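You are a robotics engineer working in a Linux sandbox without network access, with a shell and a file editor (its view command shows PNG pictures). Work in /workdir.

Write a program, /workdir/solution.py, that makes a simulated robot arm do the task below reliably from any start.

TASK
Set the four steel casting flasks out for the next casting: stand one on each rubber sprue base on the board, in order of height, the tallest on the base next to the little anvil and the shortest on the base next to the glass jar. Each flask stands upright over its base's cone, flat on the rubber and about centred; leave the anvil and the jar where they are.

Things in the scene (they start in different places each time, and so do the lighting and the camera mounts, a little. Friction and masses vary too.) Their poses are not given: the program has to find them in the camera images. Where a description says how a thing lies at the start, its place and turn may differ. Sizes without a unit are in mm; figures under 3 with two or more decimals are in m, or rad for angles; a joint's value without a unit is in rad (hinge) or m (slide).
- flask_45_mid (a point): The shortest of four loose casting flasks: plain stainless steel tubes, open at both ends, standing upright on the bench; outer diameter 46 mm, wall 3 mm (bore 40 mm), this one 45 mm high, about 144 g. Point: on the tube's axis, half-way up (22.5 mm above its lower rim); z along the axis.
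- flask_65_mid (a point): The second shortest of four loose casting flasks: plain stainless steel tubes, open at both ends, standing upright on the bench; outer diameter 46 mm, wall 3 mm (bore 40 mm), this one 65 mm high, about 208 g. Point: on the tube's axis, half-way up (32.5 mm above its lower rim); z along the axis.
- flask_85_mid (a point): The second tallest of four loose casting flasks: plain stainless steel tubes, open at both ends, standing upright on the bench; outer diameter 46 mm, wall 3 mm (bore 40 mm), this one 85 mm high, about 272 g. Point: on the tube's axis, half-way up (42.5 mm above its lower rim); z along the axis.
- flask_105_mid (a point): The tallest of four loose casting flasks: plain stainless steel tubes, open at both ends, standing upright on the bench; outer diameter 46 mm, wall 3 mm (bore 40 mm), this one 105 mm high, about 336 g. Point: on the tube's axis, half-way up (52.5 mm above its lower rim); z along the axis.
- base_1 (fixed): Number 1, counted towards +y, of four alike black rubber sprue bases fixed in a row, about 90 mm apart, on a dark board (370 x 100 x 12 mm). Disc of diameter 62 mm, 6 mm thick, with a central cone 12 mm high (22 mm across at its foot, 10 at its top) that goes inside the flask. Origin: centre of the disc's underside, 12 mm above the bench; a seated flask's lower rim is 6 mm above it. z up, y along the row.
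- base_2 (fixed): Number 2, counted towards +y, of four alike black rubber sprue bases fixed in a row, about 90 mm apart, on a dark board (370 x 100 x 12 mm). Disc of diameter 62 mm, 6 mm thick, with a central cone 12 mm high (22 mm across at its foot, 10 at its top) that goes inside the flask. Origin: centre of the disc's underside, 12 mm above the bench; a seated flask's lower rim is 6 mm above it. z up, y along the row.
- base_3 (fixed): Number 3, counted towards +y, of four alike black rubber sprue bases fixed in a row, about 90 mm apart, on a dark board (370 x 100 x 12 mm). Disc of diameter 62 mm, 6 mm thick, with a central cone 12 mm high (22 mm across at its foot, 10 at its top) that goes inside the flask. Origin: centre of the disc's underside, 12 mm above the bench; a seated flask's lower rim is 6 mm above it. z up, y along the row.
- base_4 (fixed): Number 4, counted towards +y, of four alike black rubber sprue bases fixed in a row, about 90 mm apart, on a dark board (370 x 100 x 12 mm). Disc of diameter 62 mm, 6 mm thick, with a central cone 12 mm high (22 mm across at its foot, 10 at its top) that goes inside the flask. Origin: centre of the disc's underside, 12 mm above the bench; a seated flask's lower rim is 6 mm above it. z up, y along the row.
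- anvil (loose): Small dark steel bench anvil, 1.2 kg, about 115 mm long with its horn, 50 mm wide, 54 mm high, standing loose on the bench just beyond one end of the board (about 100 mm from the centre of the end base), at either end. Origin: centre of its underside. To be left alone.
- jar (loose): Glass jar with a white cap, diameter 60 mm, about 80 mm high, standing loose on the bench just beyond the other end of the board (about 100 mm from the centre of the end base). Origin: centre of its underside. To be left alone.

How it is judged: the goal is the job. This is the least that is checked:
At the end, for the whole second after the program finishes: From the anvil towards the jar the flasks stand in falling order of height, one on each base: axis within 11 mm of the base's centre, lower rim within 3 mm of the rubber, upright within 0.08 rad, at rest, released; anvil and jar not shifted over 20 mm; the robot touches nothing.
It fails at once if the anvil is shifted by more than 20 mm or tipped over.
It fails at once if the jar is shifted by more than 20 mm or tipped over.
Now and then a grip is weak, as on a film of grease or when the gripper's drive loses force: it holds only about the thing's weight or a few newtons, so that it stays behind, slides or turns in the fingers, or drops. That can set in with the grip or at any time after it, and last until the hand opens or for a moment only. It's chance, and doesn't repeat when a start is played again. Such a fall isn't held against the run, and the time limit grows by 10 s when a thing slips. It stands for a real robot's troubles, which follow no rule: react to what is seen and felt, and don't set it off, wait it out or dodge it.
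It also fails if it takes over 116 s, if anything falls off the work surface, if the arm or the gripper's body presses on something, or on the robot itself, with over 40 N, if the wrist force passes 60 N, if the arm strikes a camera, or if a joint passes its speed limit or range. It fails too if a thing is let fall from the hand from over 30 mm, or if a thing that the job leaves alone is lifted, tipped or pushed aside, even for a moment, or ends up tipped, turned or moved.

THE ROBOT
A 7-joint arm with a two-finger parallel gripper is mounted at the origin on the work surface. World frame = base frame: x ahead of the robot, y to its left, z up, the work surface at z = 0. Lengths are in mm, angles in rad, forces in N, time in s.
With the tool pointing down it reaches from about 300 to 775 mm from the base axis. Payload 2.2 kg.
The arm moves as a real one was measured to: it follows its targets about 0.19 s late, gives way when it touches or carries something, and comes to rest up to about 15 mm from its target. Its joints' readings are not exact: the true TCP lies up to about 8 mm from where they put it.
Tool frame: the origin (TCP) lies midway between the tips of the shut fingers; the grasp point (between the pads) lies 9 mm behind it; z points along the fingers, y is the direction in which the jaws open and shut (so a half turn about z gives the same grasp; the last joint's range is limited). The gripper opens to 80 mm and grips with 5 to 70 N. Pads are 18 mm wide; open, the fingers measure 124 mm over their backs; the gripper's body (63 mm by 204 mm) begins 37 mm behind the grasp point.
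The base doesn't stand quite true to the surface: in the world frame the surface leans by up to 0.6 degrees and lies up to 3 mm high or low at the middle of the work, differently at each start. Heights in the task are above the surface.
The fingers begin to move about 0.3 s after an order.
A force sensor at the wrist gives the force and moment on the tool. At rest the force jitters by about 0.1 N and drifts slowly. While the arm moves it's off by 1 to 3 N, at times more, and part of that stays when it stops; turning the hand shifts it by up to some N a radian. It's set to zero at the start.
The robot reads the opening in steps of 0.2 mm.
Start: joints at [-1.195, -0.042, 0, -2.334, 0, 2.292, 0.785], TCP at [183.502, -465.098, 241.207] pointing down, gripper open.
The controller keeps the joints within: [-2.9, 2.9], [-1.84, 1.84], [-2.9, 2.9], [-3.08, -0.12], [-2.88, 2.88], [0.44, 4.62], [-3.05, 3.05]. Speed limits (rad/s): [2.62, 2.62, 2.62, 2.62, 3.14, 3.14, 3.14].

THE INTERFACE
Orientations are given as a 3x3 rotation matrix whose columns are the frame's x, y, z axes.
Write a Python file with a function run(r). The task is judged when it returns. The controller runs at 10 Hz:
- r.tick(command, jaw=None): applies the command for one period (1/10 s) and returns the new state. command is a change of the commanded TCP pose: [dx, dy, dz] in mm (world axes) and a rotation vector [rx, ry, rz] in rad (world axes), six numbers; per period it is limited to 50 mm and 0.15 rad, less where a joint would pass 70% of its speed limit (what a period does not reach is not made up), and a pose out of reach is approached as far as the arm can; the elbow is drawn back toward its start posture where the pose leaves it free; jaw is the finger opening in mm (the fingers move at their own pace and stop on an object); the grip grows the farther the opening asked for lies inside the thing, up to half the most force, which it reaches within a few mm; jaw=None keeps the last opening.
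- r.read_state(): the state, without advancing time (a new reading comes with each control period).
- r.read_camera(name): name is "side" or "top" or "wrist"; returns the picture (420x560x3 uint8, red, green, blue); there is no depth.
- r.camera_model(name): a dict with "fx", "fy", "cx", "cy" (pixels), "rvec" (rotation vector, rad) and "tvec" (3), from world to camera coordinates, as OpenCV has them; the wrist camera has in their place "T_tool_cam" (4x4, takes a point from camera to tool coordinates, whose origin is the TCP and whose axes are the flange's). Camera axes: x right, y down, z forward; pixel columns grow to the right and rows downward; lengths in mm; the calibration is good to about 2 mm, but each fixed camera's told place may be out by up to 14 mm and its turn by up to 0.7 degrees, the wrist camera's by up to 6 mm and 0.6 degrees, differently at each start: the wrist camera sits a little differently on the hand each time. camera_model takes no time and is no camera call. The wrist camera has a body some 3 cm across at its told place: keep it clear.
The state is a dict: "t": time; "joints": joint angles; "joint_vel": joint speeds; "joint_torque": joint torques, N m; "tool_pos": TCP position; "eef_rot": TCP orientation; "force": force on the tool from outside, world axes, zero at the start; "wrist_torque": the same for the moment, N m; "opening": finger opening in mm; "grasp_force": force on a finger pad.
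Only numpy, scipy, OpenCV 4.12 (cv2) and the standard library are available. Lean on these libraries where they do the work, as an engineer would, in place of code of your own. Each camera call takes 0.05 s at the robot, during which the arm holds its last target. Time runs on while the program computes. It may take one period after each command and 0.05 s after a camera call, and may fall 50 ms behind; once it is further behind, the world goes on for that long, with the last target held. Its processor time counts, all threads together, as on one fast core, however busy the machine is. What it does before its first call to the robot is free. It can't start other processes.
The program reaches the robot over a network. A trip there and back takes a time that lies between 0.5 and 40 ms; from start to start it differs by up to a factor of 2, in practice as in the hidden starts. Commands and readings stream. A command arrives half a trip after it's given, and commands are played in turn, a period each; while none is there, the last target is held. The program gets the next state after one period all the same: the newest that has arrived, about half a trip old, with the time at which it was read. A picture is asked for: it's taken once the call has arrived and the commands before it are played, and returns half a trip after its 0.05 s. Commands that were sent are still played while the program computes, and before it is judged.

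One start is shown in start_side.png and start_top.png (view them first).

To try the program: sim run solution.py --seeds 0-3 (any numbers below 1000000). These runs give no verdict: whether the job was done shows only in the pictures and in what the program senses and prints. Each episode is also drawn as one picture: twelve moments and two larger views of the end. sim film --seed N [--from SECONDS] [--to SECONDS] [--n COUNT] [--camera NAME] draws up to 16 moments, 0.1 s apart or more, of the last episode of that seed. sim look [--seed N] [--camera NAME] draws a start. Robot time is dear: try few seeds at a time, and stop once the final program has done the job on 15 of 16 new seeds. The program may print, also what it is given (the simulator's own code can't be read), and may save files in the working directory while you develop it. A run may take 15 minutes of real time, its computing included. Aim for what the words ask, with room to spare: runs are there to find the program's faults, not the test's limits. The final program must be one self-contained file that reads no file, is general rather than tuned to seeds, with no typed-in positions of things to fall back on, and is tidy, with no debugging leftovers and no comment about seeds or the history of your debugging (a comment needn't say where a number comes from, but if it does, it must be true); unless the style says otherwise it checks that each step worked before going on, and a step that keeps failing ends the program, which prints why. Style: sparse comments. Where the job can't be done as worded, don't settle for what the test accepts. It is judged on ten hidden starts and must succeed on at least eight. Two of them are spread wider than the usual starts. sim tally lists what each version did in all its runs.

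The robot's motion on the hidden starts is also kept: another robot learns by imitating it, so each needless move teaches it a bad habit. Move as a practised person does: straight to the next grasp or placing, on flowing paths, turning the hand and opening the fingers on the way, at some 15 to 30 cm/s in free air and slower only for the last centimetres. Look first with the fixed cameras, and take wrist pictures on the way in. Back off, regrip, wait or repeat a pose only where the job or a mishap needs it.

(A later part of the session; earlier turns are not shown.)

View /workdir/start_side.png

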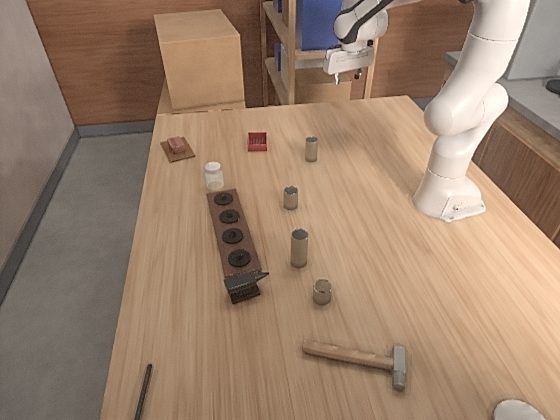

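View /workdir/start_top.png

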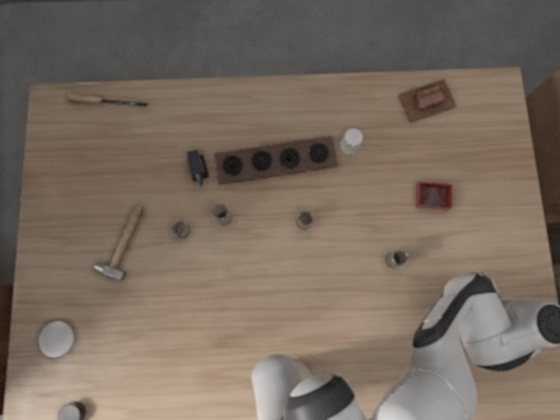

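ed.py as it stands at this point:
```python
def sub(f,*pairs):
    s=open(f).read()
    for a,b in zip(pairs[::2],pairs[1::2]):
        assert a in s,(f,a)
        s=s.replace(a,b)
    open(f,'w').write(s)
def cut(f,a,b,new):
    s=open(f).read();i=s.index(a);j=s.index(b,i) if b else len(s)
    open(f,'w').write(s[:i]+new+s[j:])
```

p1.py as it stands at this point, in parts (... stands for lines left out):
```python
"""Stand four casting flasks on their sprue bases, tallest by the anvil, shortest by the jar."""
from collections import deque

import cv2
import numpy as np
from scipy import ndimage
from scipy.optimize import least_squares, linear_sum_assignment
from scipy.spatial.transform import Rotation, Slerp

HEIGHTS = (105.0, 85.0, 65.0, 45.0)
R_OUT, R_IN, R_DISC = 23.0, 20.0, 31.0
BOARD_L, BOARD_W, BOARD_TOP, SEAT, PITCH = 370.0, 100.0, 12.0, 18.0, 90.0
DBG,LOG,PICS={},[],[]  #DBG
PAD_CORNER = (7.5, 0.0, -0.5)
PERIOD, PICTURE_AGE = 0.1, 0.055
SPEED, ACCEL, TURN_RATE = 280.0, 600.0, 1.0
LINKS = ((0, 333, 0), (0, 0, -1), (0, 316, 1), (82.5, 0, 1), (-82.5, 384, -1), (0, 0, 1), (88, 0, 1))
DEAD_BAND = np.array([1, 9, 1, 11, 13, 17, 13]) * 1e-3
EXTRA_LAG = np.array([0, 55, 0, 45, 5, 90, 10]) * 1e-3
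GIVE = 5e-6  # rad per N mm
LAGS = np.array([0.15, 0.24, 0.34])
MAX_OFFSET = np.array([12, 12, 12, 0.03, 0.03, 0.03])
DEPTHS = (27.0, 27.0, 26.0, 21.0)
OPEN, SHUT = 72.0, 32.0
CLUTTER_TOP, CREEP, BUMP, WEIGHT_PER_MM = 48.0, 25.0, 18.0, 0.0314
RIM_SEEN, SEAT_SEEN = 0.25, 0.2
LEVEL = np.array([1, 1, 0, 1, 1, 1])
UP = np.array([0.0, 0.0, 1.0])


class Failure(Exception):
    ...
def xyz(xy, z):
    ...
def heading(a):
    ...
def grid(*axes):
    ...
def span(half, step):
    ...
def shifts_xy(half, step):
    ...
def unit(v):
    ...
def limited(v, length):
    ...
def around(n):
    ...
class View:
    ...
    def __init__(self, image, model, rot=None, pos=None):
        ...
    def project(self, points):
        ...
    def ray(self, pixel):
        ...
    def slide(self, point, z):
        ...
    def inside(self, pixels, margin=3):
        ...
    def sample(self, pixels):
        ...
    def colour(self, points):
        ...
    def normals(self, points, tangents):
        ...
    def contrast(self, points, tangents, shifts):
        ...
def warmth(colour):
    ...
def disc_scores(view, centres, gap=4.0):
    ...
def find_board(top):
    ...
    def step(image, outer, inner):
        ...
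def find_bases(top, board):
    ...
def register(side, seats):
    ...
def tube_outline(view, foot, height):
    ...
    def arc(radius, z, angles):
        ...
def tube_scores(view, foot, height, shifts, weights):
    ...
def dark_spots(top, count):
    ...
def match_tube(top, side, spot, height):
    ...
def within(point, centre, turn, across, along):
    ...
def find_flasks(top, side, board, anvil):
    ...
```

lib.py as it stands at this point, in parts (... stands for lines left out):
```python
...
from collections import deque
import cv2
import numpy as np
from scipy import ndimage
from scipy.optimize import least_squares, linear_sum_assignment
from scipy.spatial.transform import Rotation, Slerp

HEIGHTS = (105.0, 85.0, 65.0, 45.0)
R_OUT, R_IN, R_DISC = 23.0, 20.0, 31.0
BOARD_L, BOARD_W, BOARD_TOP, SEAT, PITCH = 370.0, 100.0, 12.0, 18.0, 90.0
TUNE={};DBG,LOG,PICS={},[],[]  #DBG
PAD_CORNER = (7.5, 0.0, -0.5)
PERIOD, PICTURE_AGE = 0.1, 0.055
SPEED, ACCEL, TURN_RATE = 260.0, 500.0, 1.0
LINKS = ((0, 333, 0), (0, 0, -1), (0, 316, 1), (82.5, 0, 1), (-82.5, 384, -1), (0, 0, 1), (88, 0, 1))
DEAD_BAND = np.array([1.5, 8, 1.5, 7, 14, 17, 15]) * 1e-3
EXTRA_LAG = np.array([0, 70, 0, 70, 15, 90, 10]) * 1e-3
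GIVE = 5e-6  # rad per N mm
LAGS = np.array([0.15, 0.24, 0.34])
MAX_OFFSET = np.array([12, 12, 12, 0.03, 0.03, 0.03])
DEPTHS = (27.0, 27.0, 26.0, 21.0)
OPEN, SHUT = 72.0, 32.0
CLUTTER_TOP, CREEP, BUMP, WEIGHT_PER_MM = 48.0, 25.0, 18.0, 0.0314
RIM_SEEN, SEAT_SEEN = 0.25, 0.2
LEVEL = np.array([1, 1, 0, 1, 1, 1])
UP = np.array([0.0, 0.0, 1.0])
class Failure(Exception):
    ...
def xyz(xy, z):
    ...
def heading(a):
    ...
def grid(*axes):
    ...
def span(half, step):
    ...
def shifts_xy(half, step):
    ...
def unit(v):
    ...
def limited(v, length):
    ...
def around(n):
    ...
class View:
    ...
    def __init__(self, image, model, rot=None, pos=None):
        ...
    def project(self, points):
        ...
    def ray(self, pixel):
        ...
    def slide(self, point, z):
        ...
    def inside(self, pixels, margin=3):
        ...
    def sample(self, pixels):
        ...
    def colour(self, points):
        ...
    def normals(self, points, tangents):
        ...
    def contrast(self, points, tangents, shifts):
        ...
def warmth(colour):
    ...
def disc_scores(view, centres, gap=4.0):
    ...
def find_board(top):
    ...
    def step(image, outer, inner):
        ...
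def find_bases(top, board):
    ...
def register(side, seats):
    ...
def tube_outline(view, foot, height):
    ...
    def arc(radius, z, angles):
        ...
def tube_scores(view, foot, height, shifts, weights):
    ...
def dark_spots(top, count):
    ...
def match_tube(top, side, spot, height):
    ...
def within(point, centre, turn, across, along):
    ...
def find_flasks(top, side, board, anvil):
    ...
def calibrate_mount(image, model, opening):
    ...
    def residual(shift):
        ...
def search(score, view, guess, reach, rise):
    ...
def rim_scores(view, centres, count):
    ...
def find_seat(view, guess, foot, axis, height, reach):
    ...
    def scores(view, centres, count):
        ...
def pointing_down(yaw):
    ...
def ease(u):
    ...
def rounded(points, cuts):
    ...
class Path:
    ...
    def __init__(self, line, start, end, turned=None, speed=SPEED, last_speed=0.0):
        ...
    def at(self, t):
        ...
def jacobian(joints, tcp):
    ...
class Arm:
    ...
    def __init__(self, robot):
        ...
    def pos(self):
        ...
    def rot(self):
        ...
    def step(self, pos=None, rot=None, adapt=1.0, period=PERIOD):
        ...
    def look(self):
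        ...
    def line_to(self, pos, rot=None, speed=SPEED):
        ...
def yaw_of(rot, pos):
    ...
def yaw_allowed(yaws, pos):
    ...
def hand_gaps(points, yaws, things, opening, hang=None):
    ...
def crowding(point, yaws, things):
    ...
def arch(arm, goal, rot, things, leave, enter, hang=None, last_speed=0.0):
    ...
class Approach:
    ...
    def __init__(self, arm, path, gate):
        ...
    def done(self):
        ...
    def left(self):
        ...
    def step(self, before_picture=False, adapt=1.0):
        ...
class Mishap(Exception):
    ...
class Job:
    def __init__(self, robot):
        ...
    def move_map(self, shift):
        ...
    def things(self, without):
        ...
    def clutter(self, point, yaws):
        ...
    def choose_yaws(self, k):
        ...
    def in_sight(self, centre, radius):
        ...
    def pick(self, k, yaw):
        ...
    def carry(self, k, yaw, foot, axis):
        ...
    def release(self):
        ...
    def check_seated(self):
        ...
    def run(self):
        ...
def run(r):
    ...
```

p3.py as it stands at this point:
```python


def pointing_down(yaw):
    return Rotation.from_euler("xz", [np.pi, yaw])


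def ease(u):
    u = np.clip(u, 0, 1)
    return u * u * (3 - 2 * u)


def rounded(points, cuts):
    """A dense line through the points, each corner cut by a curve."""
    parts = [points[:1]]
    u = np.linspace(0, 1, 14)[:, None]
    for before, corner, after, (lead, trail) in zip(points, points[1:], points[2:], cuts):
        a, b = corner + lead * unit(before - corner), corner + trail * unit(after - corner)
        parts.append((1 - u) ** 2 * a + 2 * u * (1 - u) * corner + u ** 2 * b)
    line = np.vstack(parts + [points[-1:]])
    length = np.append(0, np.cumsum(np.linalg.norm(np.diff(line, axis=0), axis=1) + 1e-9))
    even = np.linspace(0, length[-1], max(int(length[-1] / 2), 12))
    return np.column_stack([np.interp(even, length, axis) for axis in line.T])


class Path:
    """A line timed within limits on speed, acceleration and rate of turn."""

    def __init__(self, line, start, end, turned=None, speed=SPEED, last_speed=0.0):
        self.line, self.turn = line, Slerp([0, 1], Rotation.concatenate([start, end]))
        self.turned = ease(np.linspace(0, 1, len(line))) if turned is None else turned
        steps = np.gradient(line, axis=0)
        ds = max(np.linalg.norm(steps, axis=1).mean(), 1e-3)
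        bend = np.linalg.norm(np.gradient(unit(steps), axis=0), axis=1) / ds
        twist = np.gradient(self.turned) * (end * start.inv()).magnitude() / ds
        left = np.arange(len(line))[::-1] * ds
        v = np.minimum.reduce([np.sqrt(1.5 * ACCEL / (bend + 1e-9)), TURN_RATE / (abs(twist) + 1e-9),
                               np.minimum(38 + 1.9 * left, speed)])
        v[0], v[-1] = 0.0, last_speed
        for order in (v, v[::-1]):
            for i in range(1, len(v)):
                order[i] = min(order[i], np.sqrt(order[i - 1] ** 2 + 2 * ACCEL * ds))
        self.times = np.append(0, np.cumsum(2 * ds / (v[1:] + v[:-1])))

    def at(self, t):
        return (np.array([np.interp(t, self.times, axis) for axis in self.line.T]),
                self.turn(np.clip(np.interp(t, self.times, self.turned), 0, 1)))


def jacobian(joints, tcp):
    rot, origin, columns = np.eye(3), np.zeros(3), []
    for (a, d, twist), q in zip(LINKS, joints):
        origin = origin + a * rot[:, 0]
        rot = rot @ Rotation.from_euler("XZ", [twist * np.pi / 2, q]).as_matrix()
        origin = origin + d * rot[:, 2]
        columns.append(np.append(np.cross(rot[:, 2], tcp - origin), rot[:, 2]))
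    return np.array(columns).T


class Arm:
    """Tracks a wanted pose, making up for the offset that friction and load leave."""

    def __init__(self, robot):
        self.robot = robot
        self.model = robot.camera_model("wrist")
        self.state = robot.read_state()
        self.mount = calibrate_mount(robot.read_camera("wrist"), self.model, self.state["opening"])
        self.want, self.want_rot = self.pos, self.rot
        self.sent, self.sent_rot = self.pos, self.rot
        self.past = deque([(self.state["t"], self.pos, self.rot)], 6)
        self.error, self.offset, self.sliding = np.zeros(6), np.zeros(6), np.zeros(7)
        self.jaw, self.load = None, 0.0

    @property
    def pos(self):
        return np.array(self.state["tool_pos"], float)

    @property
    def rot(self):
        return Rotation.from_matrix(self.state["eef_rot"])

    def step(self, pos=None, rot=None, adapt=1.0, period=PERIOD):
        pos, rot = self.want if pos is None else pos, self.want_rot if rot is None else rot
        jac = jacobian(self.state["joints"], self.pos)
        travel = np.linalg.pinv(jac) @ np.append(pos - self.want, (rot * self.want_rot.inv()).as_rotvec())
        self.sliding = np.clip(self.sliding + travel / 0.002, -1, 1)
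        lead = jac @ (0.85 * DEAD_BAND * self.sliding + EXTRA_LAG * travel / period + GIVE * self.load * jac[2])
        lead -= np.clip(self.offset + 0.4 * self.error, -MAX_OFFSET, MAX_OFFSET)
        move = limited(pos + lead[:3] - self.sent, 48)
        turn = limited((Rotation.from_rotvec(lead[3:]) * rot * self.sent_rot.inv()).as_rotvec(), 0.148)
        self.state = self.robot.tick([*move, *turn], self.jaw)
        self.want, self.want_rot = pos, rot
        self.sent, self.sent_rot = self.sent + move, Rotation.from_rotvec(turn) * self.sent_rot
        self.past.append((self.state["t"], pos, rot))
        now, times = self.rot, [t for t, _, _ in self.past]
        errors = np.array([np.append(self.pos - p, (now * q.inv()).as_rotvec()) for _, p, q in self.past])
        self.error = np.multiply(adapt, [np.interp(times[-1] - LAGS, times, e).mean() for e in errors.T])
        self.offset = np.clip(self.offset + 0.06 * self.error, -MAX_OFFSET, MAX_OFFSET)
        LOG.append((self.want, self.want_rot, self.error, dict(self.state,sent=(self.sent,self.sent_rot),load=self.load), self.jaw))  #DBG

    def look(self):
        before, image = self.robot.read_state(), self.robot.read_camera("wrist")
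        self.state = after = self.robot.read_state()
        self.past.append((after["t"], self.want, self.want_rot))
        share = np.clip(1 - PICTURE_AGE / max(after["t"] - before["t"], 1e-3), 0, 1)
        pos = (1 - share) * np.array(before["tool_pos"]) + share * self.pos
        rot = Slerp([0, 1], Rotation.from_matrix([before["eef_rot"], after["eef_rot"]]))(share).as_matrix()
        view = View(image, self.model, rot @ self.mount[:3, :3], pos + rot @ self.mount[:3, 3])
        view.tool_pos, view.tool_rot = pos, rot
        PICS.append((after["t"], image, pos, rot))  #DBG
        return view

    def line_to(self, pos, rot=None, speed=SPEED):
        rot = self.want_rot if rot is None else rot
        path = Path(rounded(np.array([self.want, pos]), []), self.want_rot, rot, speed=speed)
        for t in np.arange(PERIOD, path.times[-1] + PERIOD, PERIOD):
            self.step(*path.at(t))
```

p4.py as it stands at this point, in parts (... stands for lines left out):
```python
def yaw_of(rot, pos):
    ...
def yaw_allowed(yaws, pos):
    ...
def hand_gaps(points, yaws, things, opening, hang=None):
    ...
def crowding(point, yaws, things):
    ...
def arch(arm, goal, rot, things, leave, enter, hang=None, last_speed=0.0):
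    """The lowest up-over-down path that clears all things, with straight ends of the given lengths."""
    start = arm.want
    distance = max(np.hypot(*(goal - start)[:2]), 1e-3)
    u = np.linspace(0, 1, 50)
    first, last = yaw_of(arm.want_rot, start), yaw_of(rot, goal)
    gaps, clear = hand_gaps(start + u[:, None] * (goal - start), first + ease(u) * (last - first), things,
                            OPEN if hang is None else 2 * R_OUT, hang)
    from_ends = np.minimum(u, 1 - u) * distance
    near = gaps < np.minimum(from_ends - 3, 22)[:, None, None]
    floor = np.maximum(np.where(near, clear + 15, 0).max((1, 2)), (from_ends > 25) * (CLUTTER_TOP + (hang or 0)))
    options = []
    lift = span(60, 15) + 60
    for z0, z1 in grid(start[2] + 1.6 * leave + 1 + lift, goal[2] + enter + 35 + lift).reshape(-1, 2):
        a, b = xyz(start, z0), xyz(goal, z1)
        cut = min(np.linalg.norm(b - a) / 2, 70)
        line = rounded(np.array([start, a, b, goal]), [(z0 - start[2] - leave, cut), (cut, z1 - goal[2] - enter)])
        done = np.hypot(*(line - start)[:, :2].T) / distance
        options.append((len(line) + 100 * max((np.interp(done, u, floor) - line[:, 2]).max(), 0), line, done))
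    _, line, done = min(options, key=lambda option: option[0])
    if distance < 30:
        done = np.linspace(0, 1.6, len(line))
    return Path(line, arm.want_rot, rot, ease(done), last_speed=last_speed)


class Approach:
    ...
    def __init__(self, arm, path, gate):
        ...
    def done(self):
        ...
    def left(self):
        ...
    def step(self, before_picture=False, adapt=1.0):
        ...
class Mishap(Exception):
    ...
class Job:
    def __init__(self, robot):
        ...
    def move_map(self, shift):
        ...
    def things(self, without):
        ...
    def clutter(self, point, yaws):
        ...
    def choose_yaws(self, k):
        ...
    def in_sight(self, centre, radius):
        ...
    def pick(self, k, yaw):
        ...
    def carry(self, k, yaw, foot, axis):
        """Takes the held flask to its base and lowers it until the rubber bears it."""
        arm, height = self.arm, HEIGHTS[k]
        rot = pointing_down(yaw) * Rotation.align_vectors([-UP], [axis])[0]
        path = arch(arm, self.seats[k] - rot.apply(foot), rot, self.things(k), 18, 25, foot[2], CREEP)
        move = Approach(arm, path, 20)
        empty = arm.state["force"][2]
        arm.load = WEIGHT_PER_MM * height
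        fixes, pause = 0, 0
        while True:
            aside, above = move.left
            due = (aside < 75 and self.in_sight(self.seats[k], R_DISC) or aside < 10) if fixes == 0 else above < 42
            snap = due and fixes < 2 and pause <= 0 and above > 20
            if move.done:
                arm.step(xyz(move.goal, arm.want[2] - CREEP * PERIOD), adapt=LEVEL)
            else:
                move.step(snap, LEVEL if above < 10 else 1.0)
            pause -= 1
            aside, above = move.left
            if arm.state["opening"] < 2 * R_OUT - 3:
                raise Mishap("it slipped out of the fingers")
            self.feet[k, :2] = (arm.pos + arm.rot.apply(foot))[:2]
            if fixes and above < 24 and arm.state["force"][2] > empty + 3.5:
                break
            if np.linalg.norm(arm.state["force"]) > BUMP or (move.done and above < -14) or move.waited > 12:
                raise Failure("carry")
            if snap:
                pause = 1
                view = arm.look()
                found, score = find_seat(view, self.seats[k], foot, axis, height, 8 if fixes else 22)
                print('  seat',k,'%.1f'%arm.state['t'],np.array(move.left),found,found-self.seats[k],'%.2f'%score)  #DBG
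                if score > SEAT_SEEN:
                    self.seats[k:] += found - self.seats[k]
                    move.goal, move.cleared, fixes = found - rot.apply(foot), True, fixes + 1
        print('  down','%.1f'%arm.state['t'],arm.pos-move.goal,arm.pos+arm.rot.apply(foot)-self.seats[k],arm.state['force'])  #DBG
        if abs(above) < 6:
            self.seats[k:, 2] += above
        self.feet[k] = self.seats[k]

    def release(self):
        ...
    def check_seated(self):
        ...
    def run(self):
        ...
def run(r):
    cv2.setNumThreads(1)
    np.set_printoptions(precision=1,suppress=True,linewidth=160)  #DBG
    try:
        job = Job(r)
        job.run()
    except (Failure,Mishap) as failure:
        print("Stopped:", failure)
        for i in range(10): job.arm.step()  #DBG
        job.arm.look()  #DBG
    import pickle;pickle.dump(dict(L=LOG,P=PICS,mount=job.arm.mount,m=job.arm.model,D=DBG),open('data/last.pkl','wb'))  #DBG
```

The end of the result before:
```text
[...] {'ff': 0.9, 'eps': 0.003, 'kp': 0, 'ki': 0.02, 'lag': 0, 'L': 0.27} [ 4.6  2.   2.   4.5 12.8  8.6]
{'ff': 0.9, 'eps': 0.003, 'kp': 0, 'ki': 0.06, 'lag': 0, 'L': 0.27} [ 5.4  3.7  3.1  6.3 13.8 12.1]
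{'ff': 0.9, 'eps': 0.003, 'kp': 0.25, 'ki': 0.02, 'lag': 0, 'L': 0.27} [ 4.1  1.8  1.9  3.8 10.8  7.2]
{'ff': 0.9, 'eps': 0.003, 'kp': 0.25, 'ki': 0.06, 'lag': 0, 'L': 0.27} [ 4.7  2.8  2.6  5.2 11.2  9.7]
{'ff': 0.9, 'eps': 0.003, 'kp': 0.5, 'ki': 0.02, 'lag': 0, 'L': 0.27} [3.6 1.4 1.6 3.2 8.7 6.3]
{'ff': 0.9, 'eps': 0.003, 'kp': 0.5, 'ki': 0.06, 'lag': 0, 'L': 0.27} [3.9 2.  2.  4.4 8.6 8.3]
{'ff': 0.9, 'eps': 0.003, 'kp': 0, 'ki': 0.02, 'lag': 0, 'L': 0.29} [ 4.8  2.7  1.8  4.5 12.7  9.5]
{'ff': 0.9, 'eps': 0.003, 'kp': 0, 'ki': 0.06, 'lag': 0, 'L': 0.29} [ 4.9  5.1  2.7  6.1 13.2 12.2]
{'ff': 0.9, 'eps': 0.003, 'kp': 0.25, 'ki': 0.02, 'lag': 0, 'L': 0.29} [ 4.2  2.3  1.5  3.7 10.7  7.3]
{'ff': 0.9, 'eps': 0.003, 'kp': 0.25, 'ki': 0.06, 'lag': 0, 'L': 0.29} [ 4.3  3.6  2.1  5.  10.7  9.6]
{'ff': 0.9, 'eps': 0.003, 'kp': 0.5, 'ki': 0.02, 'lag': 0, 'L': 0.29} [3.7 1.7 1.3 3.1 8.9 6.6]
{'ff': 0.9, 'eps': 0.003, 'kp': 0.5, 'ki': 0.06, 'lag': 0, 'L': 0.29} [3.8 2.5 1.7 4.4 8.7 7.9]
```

```bash
cd /workdir; python3 - <<'E'
from ed import *
sub('p1.py',"[1, 9, 1, 11, 13, 17, 13]","[1.5, 8, 1.5, 7, 14, 17, 15]","[0, 55, 0, 45, 5, 90, 10]","[0, 65, 0, 65, 15, 90, 10]","280.0, 600.0","260.0, 500.0","GIVE = 5e-6","GIVE = 4.5e-6","[0.15, 0.24, 0.34]","[0.16, 0.24, 0.32]")
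sub('p3.py',"0.85 * DEAD","0.9 * DEAD","0.4 * self.error","0.5 * self.error","0.06 * self.error","0.04 * self.error","38 + 1.9 * left","(last_speed or 38) + 1.9 * left")
sub('p1.py',"48.0, 25.0, 18.0","48.0, 20.0, 18.0")
sub('p4.py',"self.things(k), 18, 25,","self.things(k), DEPTHS[k], 28,","1.6 * leave + 1","leave + min(leave, 20) + 1")
E
cat p1.py p2.py p3.py p4.py > drop.py; cat >> drop.py <<'E'
def run(r):
    import pickle
    D=dict(first={n:r.read_camera(n) for n in('top','side')},models={n:r.camera_model(n) for n in('top','side','wrist')},drops=[])
    job=Job(r);A=job.arm;job.unchecked=None;home=A.want,A.want_rot;step=A.step
    for k in range(4):
        take,put=job.choose_yaws(k)
        try: g=job.pick(k,take)
        except Mishap as e: print(e);break
        p0=A.want.copy();dist=np.hypot(*(job.seats[k]-p0)[:2])*np.random.uniform(.05,.5)
        def st(*a,**kw):
            if np.hypot(*(A.want-p0)[:2])>dist:A.jaw=OPEN
            step(*a,**kw)
            if A.state['opening']>52: raise Mishap()
        A.step=st
        try: job.carry(k,put,*g)
        except Mishap: pass
        A.step=step;A.load=0;p=A.pos
        A.line_to(xyz(A.want,300.))
        for i in range(4):A.step()
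        A.look();e=dict(at=p,wrist=PICS[-1],side0=r.read_camera('side'),top0=r.read_camera('top'),places=job.places.copy(),board=job.board.copy(),tp=job.top.pos,sp=job.side.pos,mount=A.mount)
        D['drops'].append(e)
    pickle.dump(D,open('data/last.pkl','wb'))
E
for s in 3 6 7; do sim run drop.py --seeds $s | grep -v -e rim -e flask -e seat; mv data/last.pkl data/d$s.pkl; done
python3 -c "
import pickle,numpy as np,cv2
E=[e for s in (3,6,7) for e in pickle.load(open(f'data/d{s}.pkl','rb'))['drops']]
for n,f in (('w',lambda e:e['wrist'][1]),('z',lambda e:cv2.resize(e['side0'][120:330,150:430],None,fx=2,fy=2))):
  I=[f(e)[:,:,::-1] for e in E];I+=[I[0]*0]*(12-len(I))
  cv2.imwrite(n+'.png',np.vstack([np.hstack(I[i:i+4]) for i in (0,4,8)]))"
```

View /workdir/w.png

View /workdir/z.png

```text
seed 3: ran (32.32 s, 0.3 s of it while the program computed)
  peaks (forces smoothed over 0.04 s; joint_speed as a share of its limit): {'wrist_N': 4.65, 'joint_speed': 0.31}
  printed:
      grip 5.5 [-0.38549782 -1.25431861 -0.05285515] 45.591 34.82579047442414 [-1.3022484  -0.53771325  2.94398323]
      grip 12.7 [-1.33441632  2.0875146   2.36029385] 45.257 34.9444795679301 [-0.60788791  0.43511076  0.47922635]
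      grip 20.5 [ 1.29416229 -2.31195734  2.78572121] 45.424 34.887233447825565 [-0.08996849 -0.54112451  0.87786306]
      grip 27.3 [-1.73489865  1.26003122  1.1062995 ] 45.758 34.99523239413975 [-0.89485177 -0.07733519 -0.05753122]
seed 3 drawn, picture: /workdir/pics/film_42_3.png
1 run
seed 6: ran (32.82 s, 0.28 s of it while the program computed)
  peaks (forces smoothed over 0.04 s; joint_speed as a share of its limit): {'wrist_N': 5.01, 'joint_speed': 0.37}
  printed:
      grip 5.6 [-0.06601561 -1.13064036 -0.87758306] 44.589 34.92695863060362 [-0.2596269  -0.6592631   3.16669557]
      grip 12.1 [-2.6036087   1.45644901  1.76274656] 44.756 34.94630814122502 [-0.04291622 -0.87454818  0.45686924]
      grip 20.3 [ 0.39988977 -1.20991495  2.28033086] 45.758 34.999717276368756 [-2.98718698 -1.77740013  1.70443166]
      grip 27.4 [-0.50746023 -0.53799299  3.11851026] 44.756 34.981960013383286 [-1.46473544 -3.25806325  0.08151832]
seed 6 drawn, picture: /workdir/pics/film_43_6.png
1 run
seed 7: ran (30.0 s, 0.28 s of it while the program computed)
  peaks (forces smoothed over 0.04 s; joint_speed as a share of its limit): {'wrist_N': 3.81, 'joint_speed': 0.4}
  printed:
      grip 5.9 [-2.00032324 -2.31238944 -1.26695111] 45.925 34.810365554876626 [-0.7647497  -0.45577393  1.43022167]
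      grip 11.7 [-2.68267593 -0.00751098  1.21303264] 44.756 34.71406960705007 [-0.26014653 -0.78385343  0.83953557]
      grip 18.4 [ 0.01646179 -0.82053434  3.24303282] 45.758 34.930053280550055 [-0.17457442 -0.79422127  0.24998032]
      grip 25.0 [0.05849827 0.8701813  2.55640984] 44.756 34.75484746348229 [ 0.13794175 -0.57223911  0.53033101]
seed 7 drawn, picture: /workdir/pics/film_44_7.png
1 run
```

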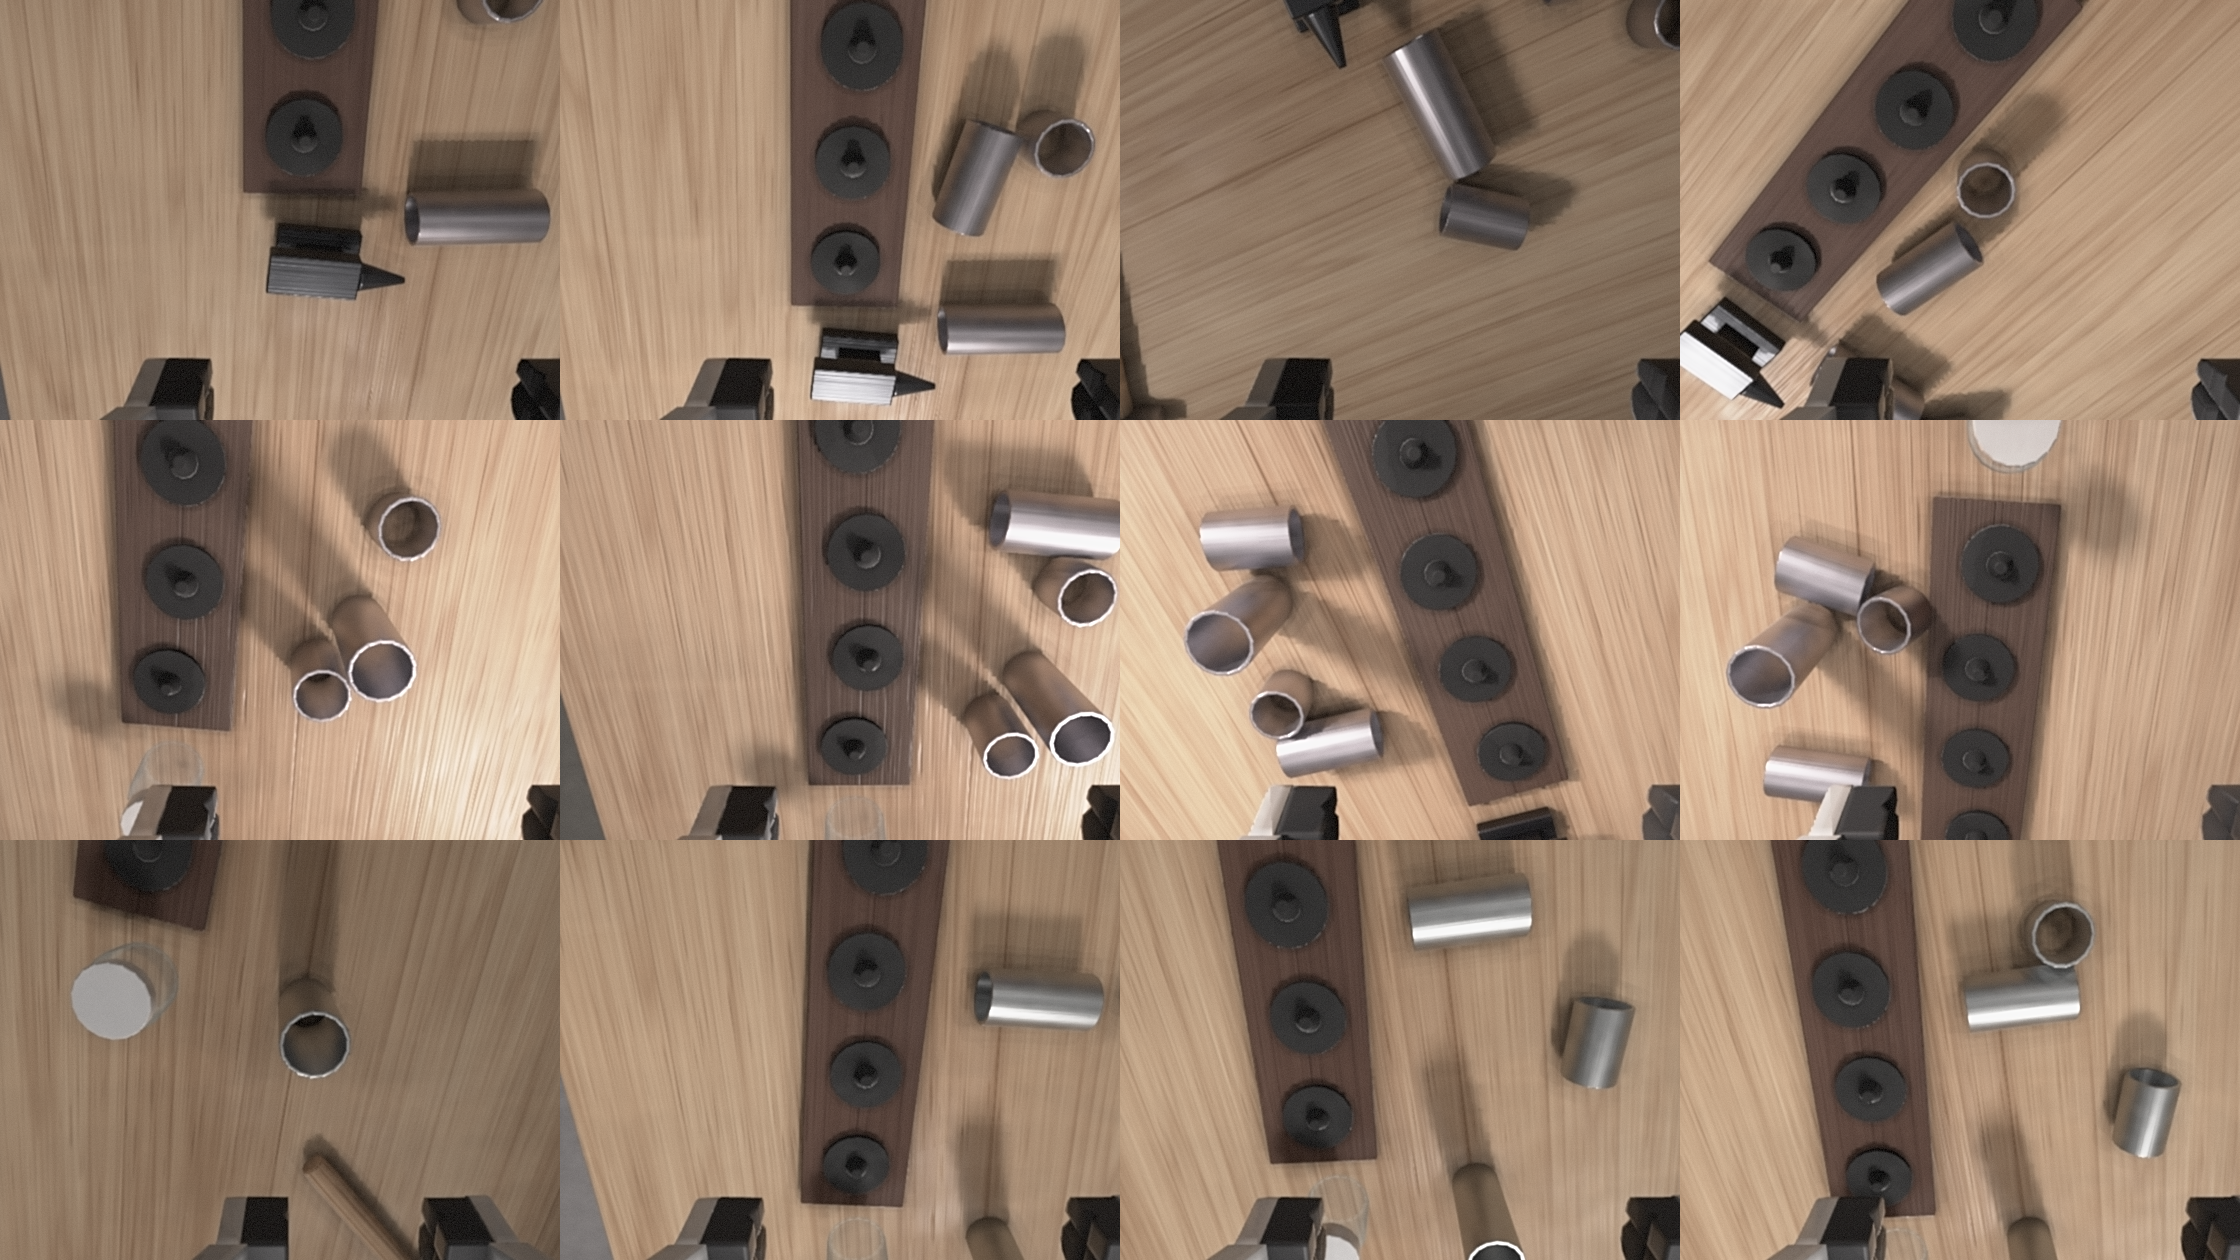

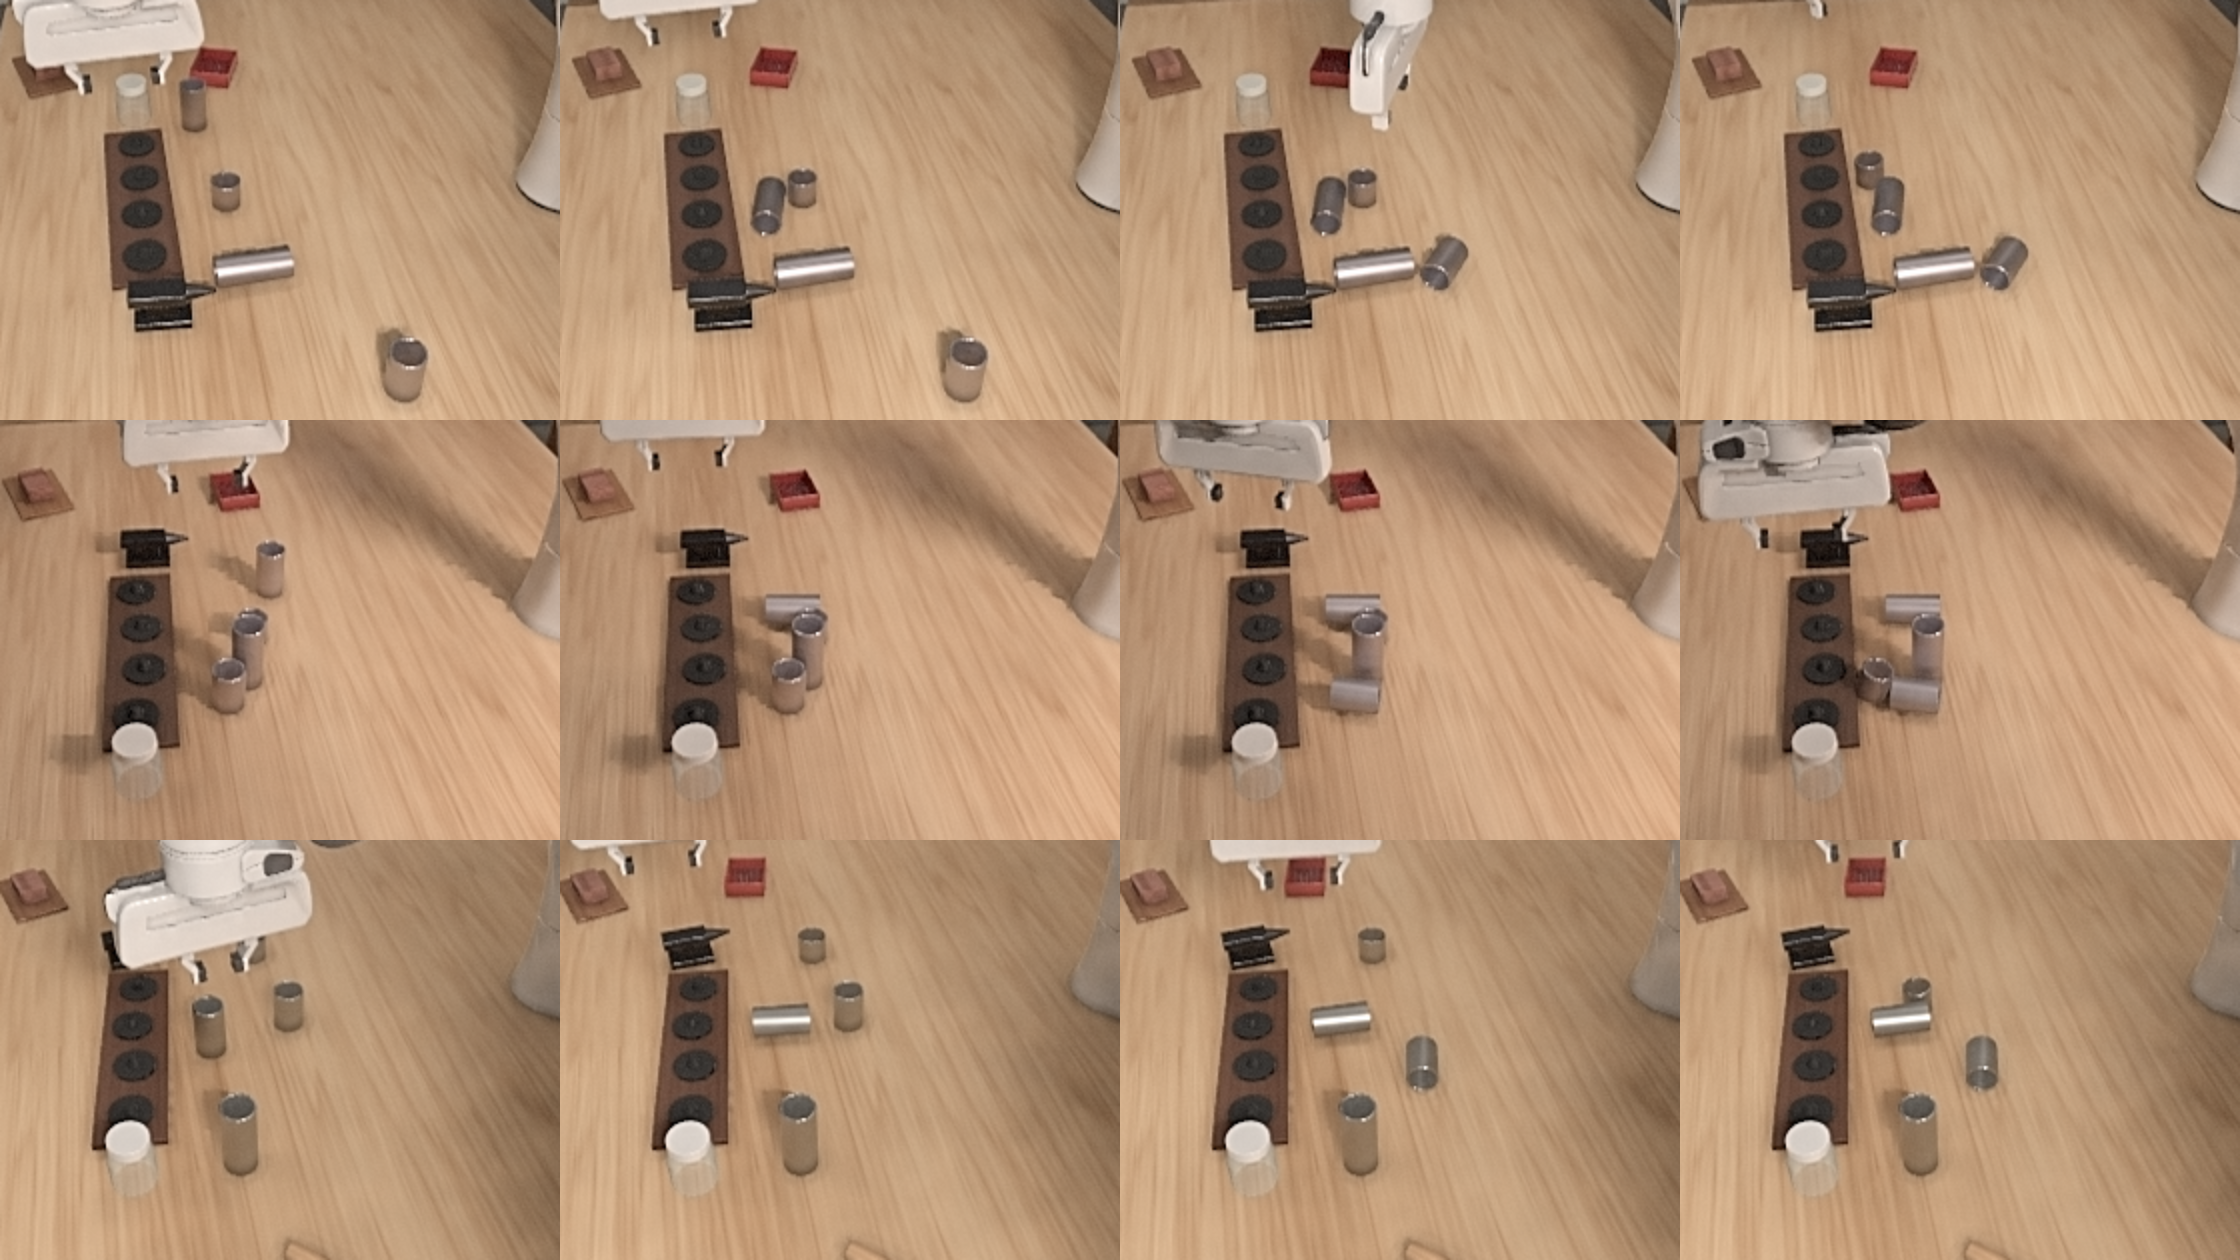

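```bash
cd /workdir; cat >> p2.py <<'E'


def find_standing(view, near, height, others):
    """The best rim around a place that is not one of the other rims, and its score."""
    centres = np.vstack([near + (height + z) * UP + shifts_xy(140, 2.5) for z in (0, 15)])
    scores = np.concatenate([rim_scores(view, part, 12) for part in np.array_split(centres, 2)])
    best = near, 0.0
    for taken in list(others) + [None] * 3:
        if taken is None:
            taken, score = search(rim_scores, view, centres[scores.argmax()], 4.5, 12)
            if score > best[1] and -9 < taken[2] - near[2] - height < 30:
                best = taken, score
        scores[np.linalg.norm(centres - view.slide(taken, near[2] + height + 7), axis=1) < 25] = -1
    return best


def lying_outline(view, poses, length):
    """Outline points of lying tubes (x, y, z, heading, slope) and the outward direction at each."""
    centre = poses[:, None, :3]
    axis = (heading(poses[:, 3]) * np.cos(poses[:, 4:]) + UP * np.sin(poses[:, 4:]))[:, None]
    side = unit(np.cross(axis, view.pos - centre))
    front = np.cross(side, axis)
    along, angles = np.linspace(-0.42, 0.42, 10)[:, None] * length, span(1.05, 0.3)[:, None]
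    points, outward = [], []
    for s in (-1, 1):
        end = centre + s * axis * length / 2
        facing = np.sign((s * axis * (view.pos - end)).sum(-1, keepdims=True))
        points += [centre + s * R_OUT * side + along * axis,
                   end + R_OUT * (np.sin(angles) * side - facing * np.cos(angles) * front)]
        outward += [np.repeat(s * side, len(along), 1), np.repeat(s * axis, len(angles), 1)]
    return np.hstack(points), np.hstack(outward)


def fit_lying(view, guess, length, free):
    """Refines a lying tube's pose within the given freedom; returns it with its score."""
    wood = np.percentile(warmth(view.image[::6, ::6]), 70)
    gap = 1.8 * np.linalg.norm(view.pos - guess[:3]) / view.f[0]

    def cost(x):
        poses = guess + x.T * free
        points, outward = lying_outline(view, poses, length)
        step = view.colour(points + gap * outward) - view.colour(points - gap * outward)
        edge = np.tanh(3 * warmth(step) + 1.5 * abs(step[..., 1])) * view.inside(view.project(points))
        body = view.colour(0.6 * points + 0.4 * poses[:, None, :3])
        return np.clip(warmth(body) / wood - 0.35, 0, 1).mean(1) - edge.mean(1)

    fit = differential_evolution(cost, [(-1, 1)] * 5, popsize=20, maxiter=35, rng=0, polish=False,
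                                 vectorized=True, updating="deferred")
    return guess + fit.x * free, -fit.fun


def grey_bars(view, near, length, reach, known):
    """Rough poses of grey bars of a tube's size, away from the known grey things."""
    cell = 4.0
    plane = near + xyz(grid(span(reach, cell), span(reach, cell)), R_OUT)
    wood = np.percentile(warmth(view.image[::6, ::6]), 70)
    grey = np.clip(1 - warmth(view.image) / wood, 0, 1)
    for x, y, radius, top in known:
        ends = np.vstack([[x, y, z] + radius * around(12) for z in (near[2], top)])
        cv2.fillConvexPoly(grey, cv2.convexHull(view.project(ends).astype(np.int32)), 0.3)
    grey = cv2.remap(grey, view.project(plane).astype(np.float32), None, cv2.INTER_LINEAR, borderValue=0.2)
    patch, turns, scores = grid(span(68, cell), span(68, cell)), np.arange(16) * np.pi / 16, []
    for turn in turns:
        inner = within(patch, np.zeros(2), turn, length / 2, R_OUT)
        outer = within(patch, np.zeros(2), turn, length / 2 + 10, R_OUT + 10) & ~inner
        scores.append(cv2.filter2D(grey, -1, (inner / inner.sum() - outer / outer.sum()).astype(np.float32)))
    best, turn = np.max(scores, 0), turns[np.argmax(scores, 0)]
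    peaks = (best == ndimage.maximum_filter(best, 11)) & (best > 0.1)
    poses = np.column_stack([plane[peaks], turn[peaks], 0 * turn[peaks]])
    return poses[np.argsort(-best[peaks])[:4]]
E
sed -i 's/import least_squares,/import differential_evolution, least_squares,/' p1.py
cat p1.py p2.py p3.py p4.py > lib.py; cat > t7.py <<'E'
from lib import *
import pickle,time
np.set_printoptions(precision=2,suppress=True,linewidth=160)
I=[]
for s in (3,6,7):
    D=pickle.load(open(f'data/d{s}.pkl','rb'))
    for k,e in enumerate(D['drops']):
        t,im,p,R=e['wrist'];M=e['mount'];v=View(im,D['models']['wrist'],R@M[:3,:3],p+R@M[:3,3]);P=e['places'];near=xyz(e['at'],P[k,2]);im=im[:,:,::-1].copy();t=time.process_time()
        f,sc=find_standing(v,near,HEIGHTS[k],[P[j]+HEIGHTS[j]*UP for j in range(k+1,4)]);t1=time.process_time()
        known=[(*q[:2],31,q[2]) for q in P[4:8]]+[(*P[8,:2],45,54),(*P[9,:2],32,82)]
        C=[fit_lying(v,g,HEIGHTS[k],np.array([14,14,5,.35 if k<3 else 1.6,0])) for g in grey_bars(v,near,HEIGHTS[k],200,known)]
        print(s,k,f-near,'%.2f'%sc,[(c[0][2].round(),round(c[1],2)) for c in C],'%.2f %.2f'%(t1-t,time.process_time()-t1))
        if sc>.25:
            for q in v.project(f+21.5*around(24)):cv2.circle(im,tuple(np.rint(q).astype(int)),1,(0,255,0),-1)
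        if C:
            c=max(C,key=lambda c:c[1]);cv2.putText(im,'%d stand %.2f lie %.2f'%(k,sc,c[1]),(5,20),0,.7,(0,255,255),2)
            for q in v.project(lying_outline(v,c[0][None],HEIGHTS[k])[0][0]):cv2.circle(im,tuple(np.rint(q).astype(int)),2,(0,0,255),-1)
        for q in v.project(P[4:8]):cv2.circle(im,tuple(np.rint(q).astype(int)),2,(255,255,0),-1)
        I.append(im)
cv2.imwrite('w.png',np.vstack([np.hstack(I[i:i+4]) for i in (0,4,8)]))
E
OMP_NUM_THREADS=1 python3 t7.py | sed 's/np.float64//g'
```

View /workdir/w.png

```text
3 0 [-40.82 -96.35 129.5 ] 0.02 [((18.0), (0.4)), ((18.0), (0.24)), ((18.0), (0.27)), ((18.0), (0.08))] 0.12 0.23
3 1 [ 33.3  114.59  93.  ] 0.12 [((21.0), (0.55)), ((19.0), (0.2)), ((25.0), (0.23)), ((25.0), (0.17))] 0.11 0.18
3 2 [142.73 -31.58  62.5 ] 0.14 [((25.0), (0.37)), ((24.0), (0.3)), ((18.0), (0.52)), ((20.0), (0.49))] 0.12 0.16
3 3 [ 2.75  3.45 44.  ] 0.82 [((17.0), (0.43)), ((20.0), (0.44)), ((19.0), (-0.01)), ((26.0), (0.33))] 0.10 0.19
6 0 [-12.92   5.18  99.5 ] 0.82 [((22.0), (0.18)), ((28.0), (-0.02)), ((23.0), (0.03)), ((23.0), (0.05))] 0.11 0.23
6 1 [-109.63  127.54   98.5 ] 0.76 [((22.0), (0.4)), ((22.0), (0.38)), ((22.0), (0.08)), ((32.0), (0.2))] 0.10 0.20
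6 2 [-116.76  -20.23   84.  ] 0.08 [((22.0), (0.47)), ((24.0), (0.52)), ((26.0), (0.5)), ((22.0), (0.56))] 0.10 0.17
6 3 [-102.86  -45.66   53.  ] 0.04 [((22.0), (0.29)), ((22.0), (0.32)), ((22.0), (0.35)), ((29.0), (0.43))] 0.10 0.20
7 0 [ -1.12   4.08 104.  ] 0.81 [((23.0), (0.09)), ((21.0), (-0.08)), ((23.0), (0.07)), ((25.0), (0.1))] 0.11 0.21
7 1 [19.79 42.61 96.  ] 0.13 [((19.0), (0.41)), ((28.0), (0.22)), ((21.0), (0.24)), ((19.0), (0.3))] 0.11 0.17
7 2 [139.12 -56.67  93.5 ] 0.10 [((19.0), (0.27)), ((28.0), (0.27)), ((18.0), (0.43)), ((18.0), (0.28))] 0.12 0.19
7 3 [-17.66  14.69  45.5 ] 0.79 [((23.0), (0.48)), ((17.0), (0.24)), ((17.0), (0.36)), ((26.0), (0.54))] 0.12 0.21
```

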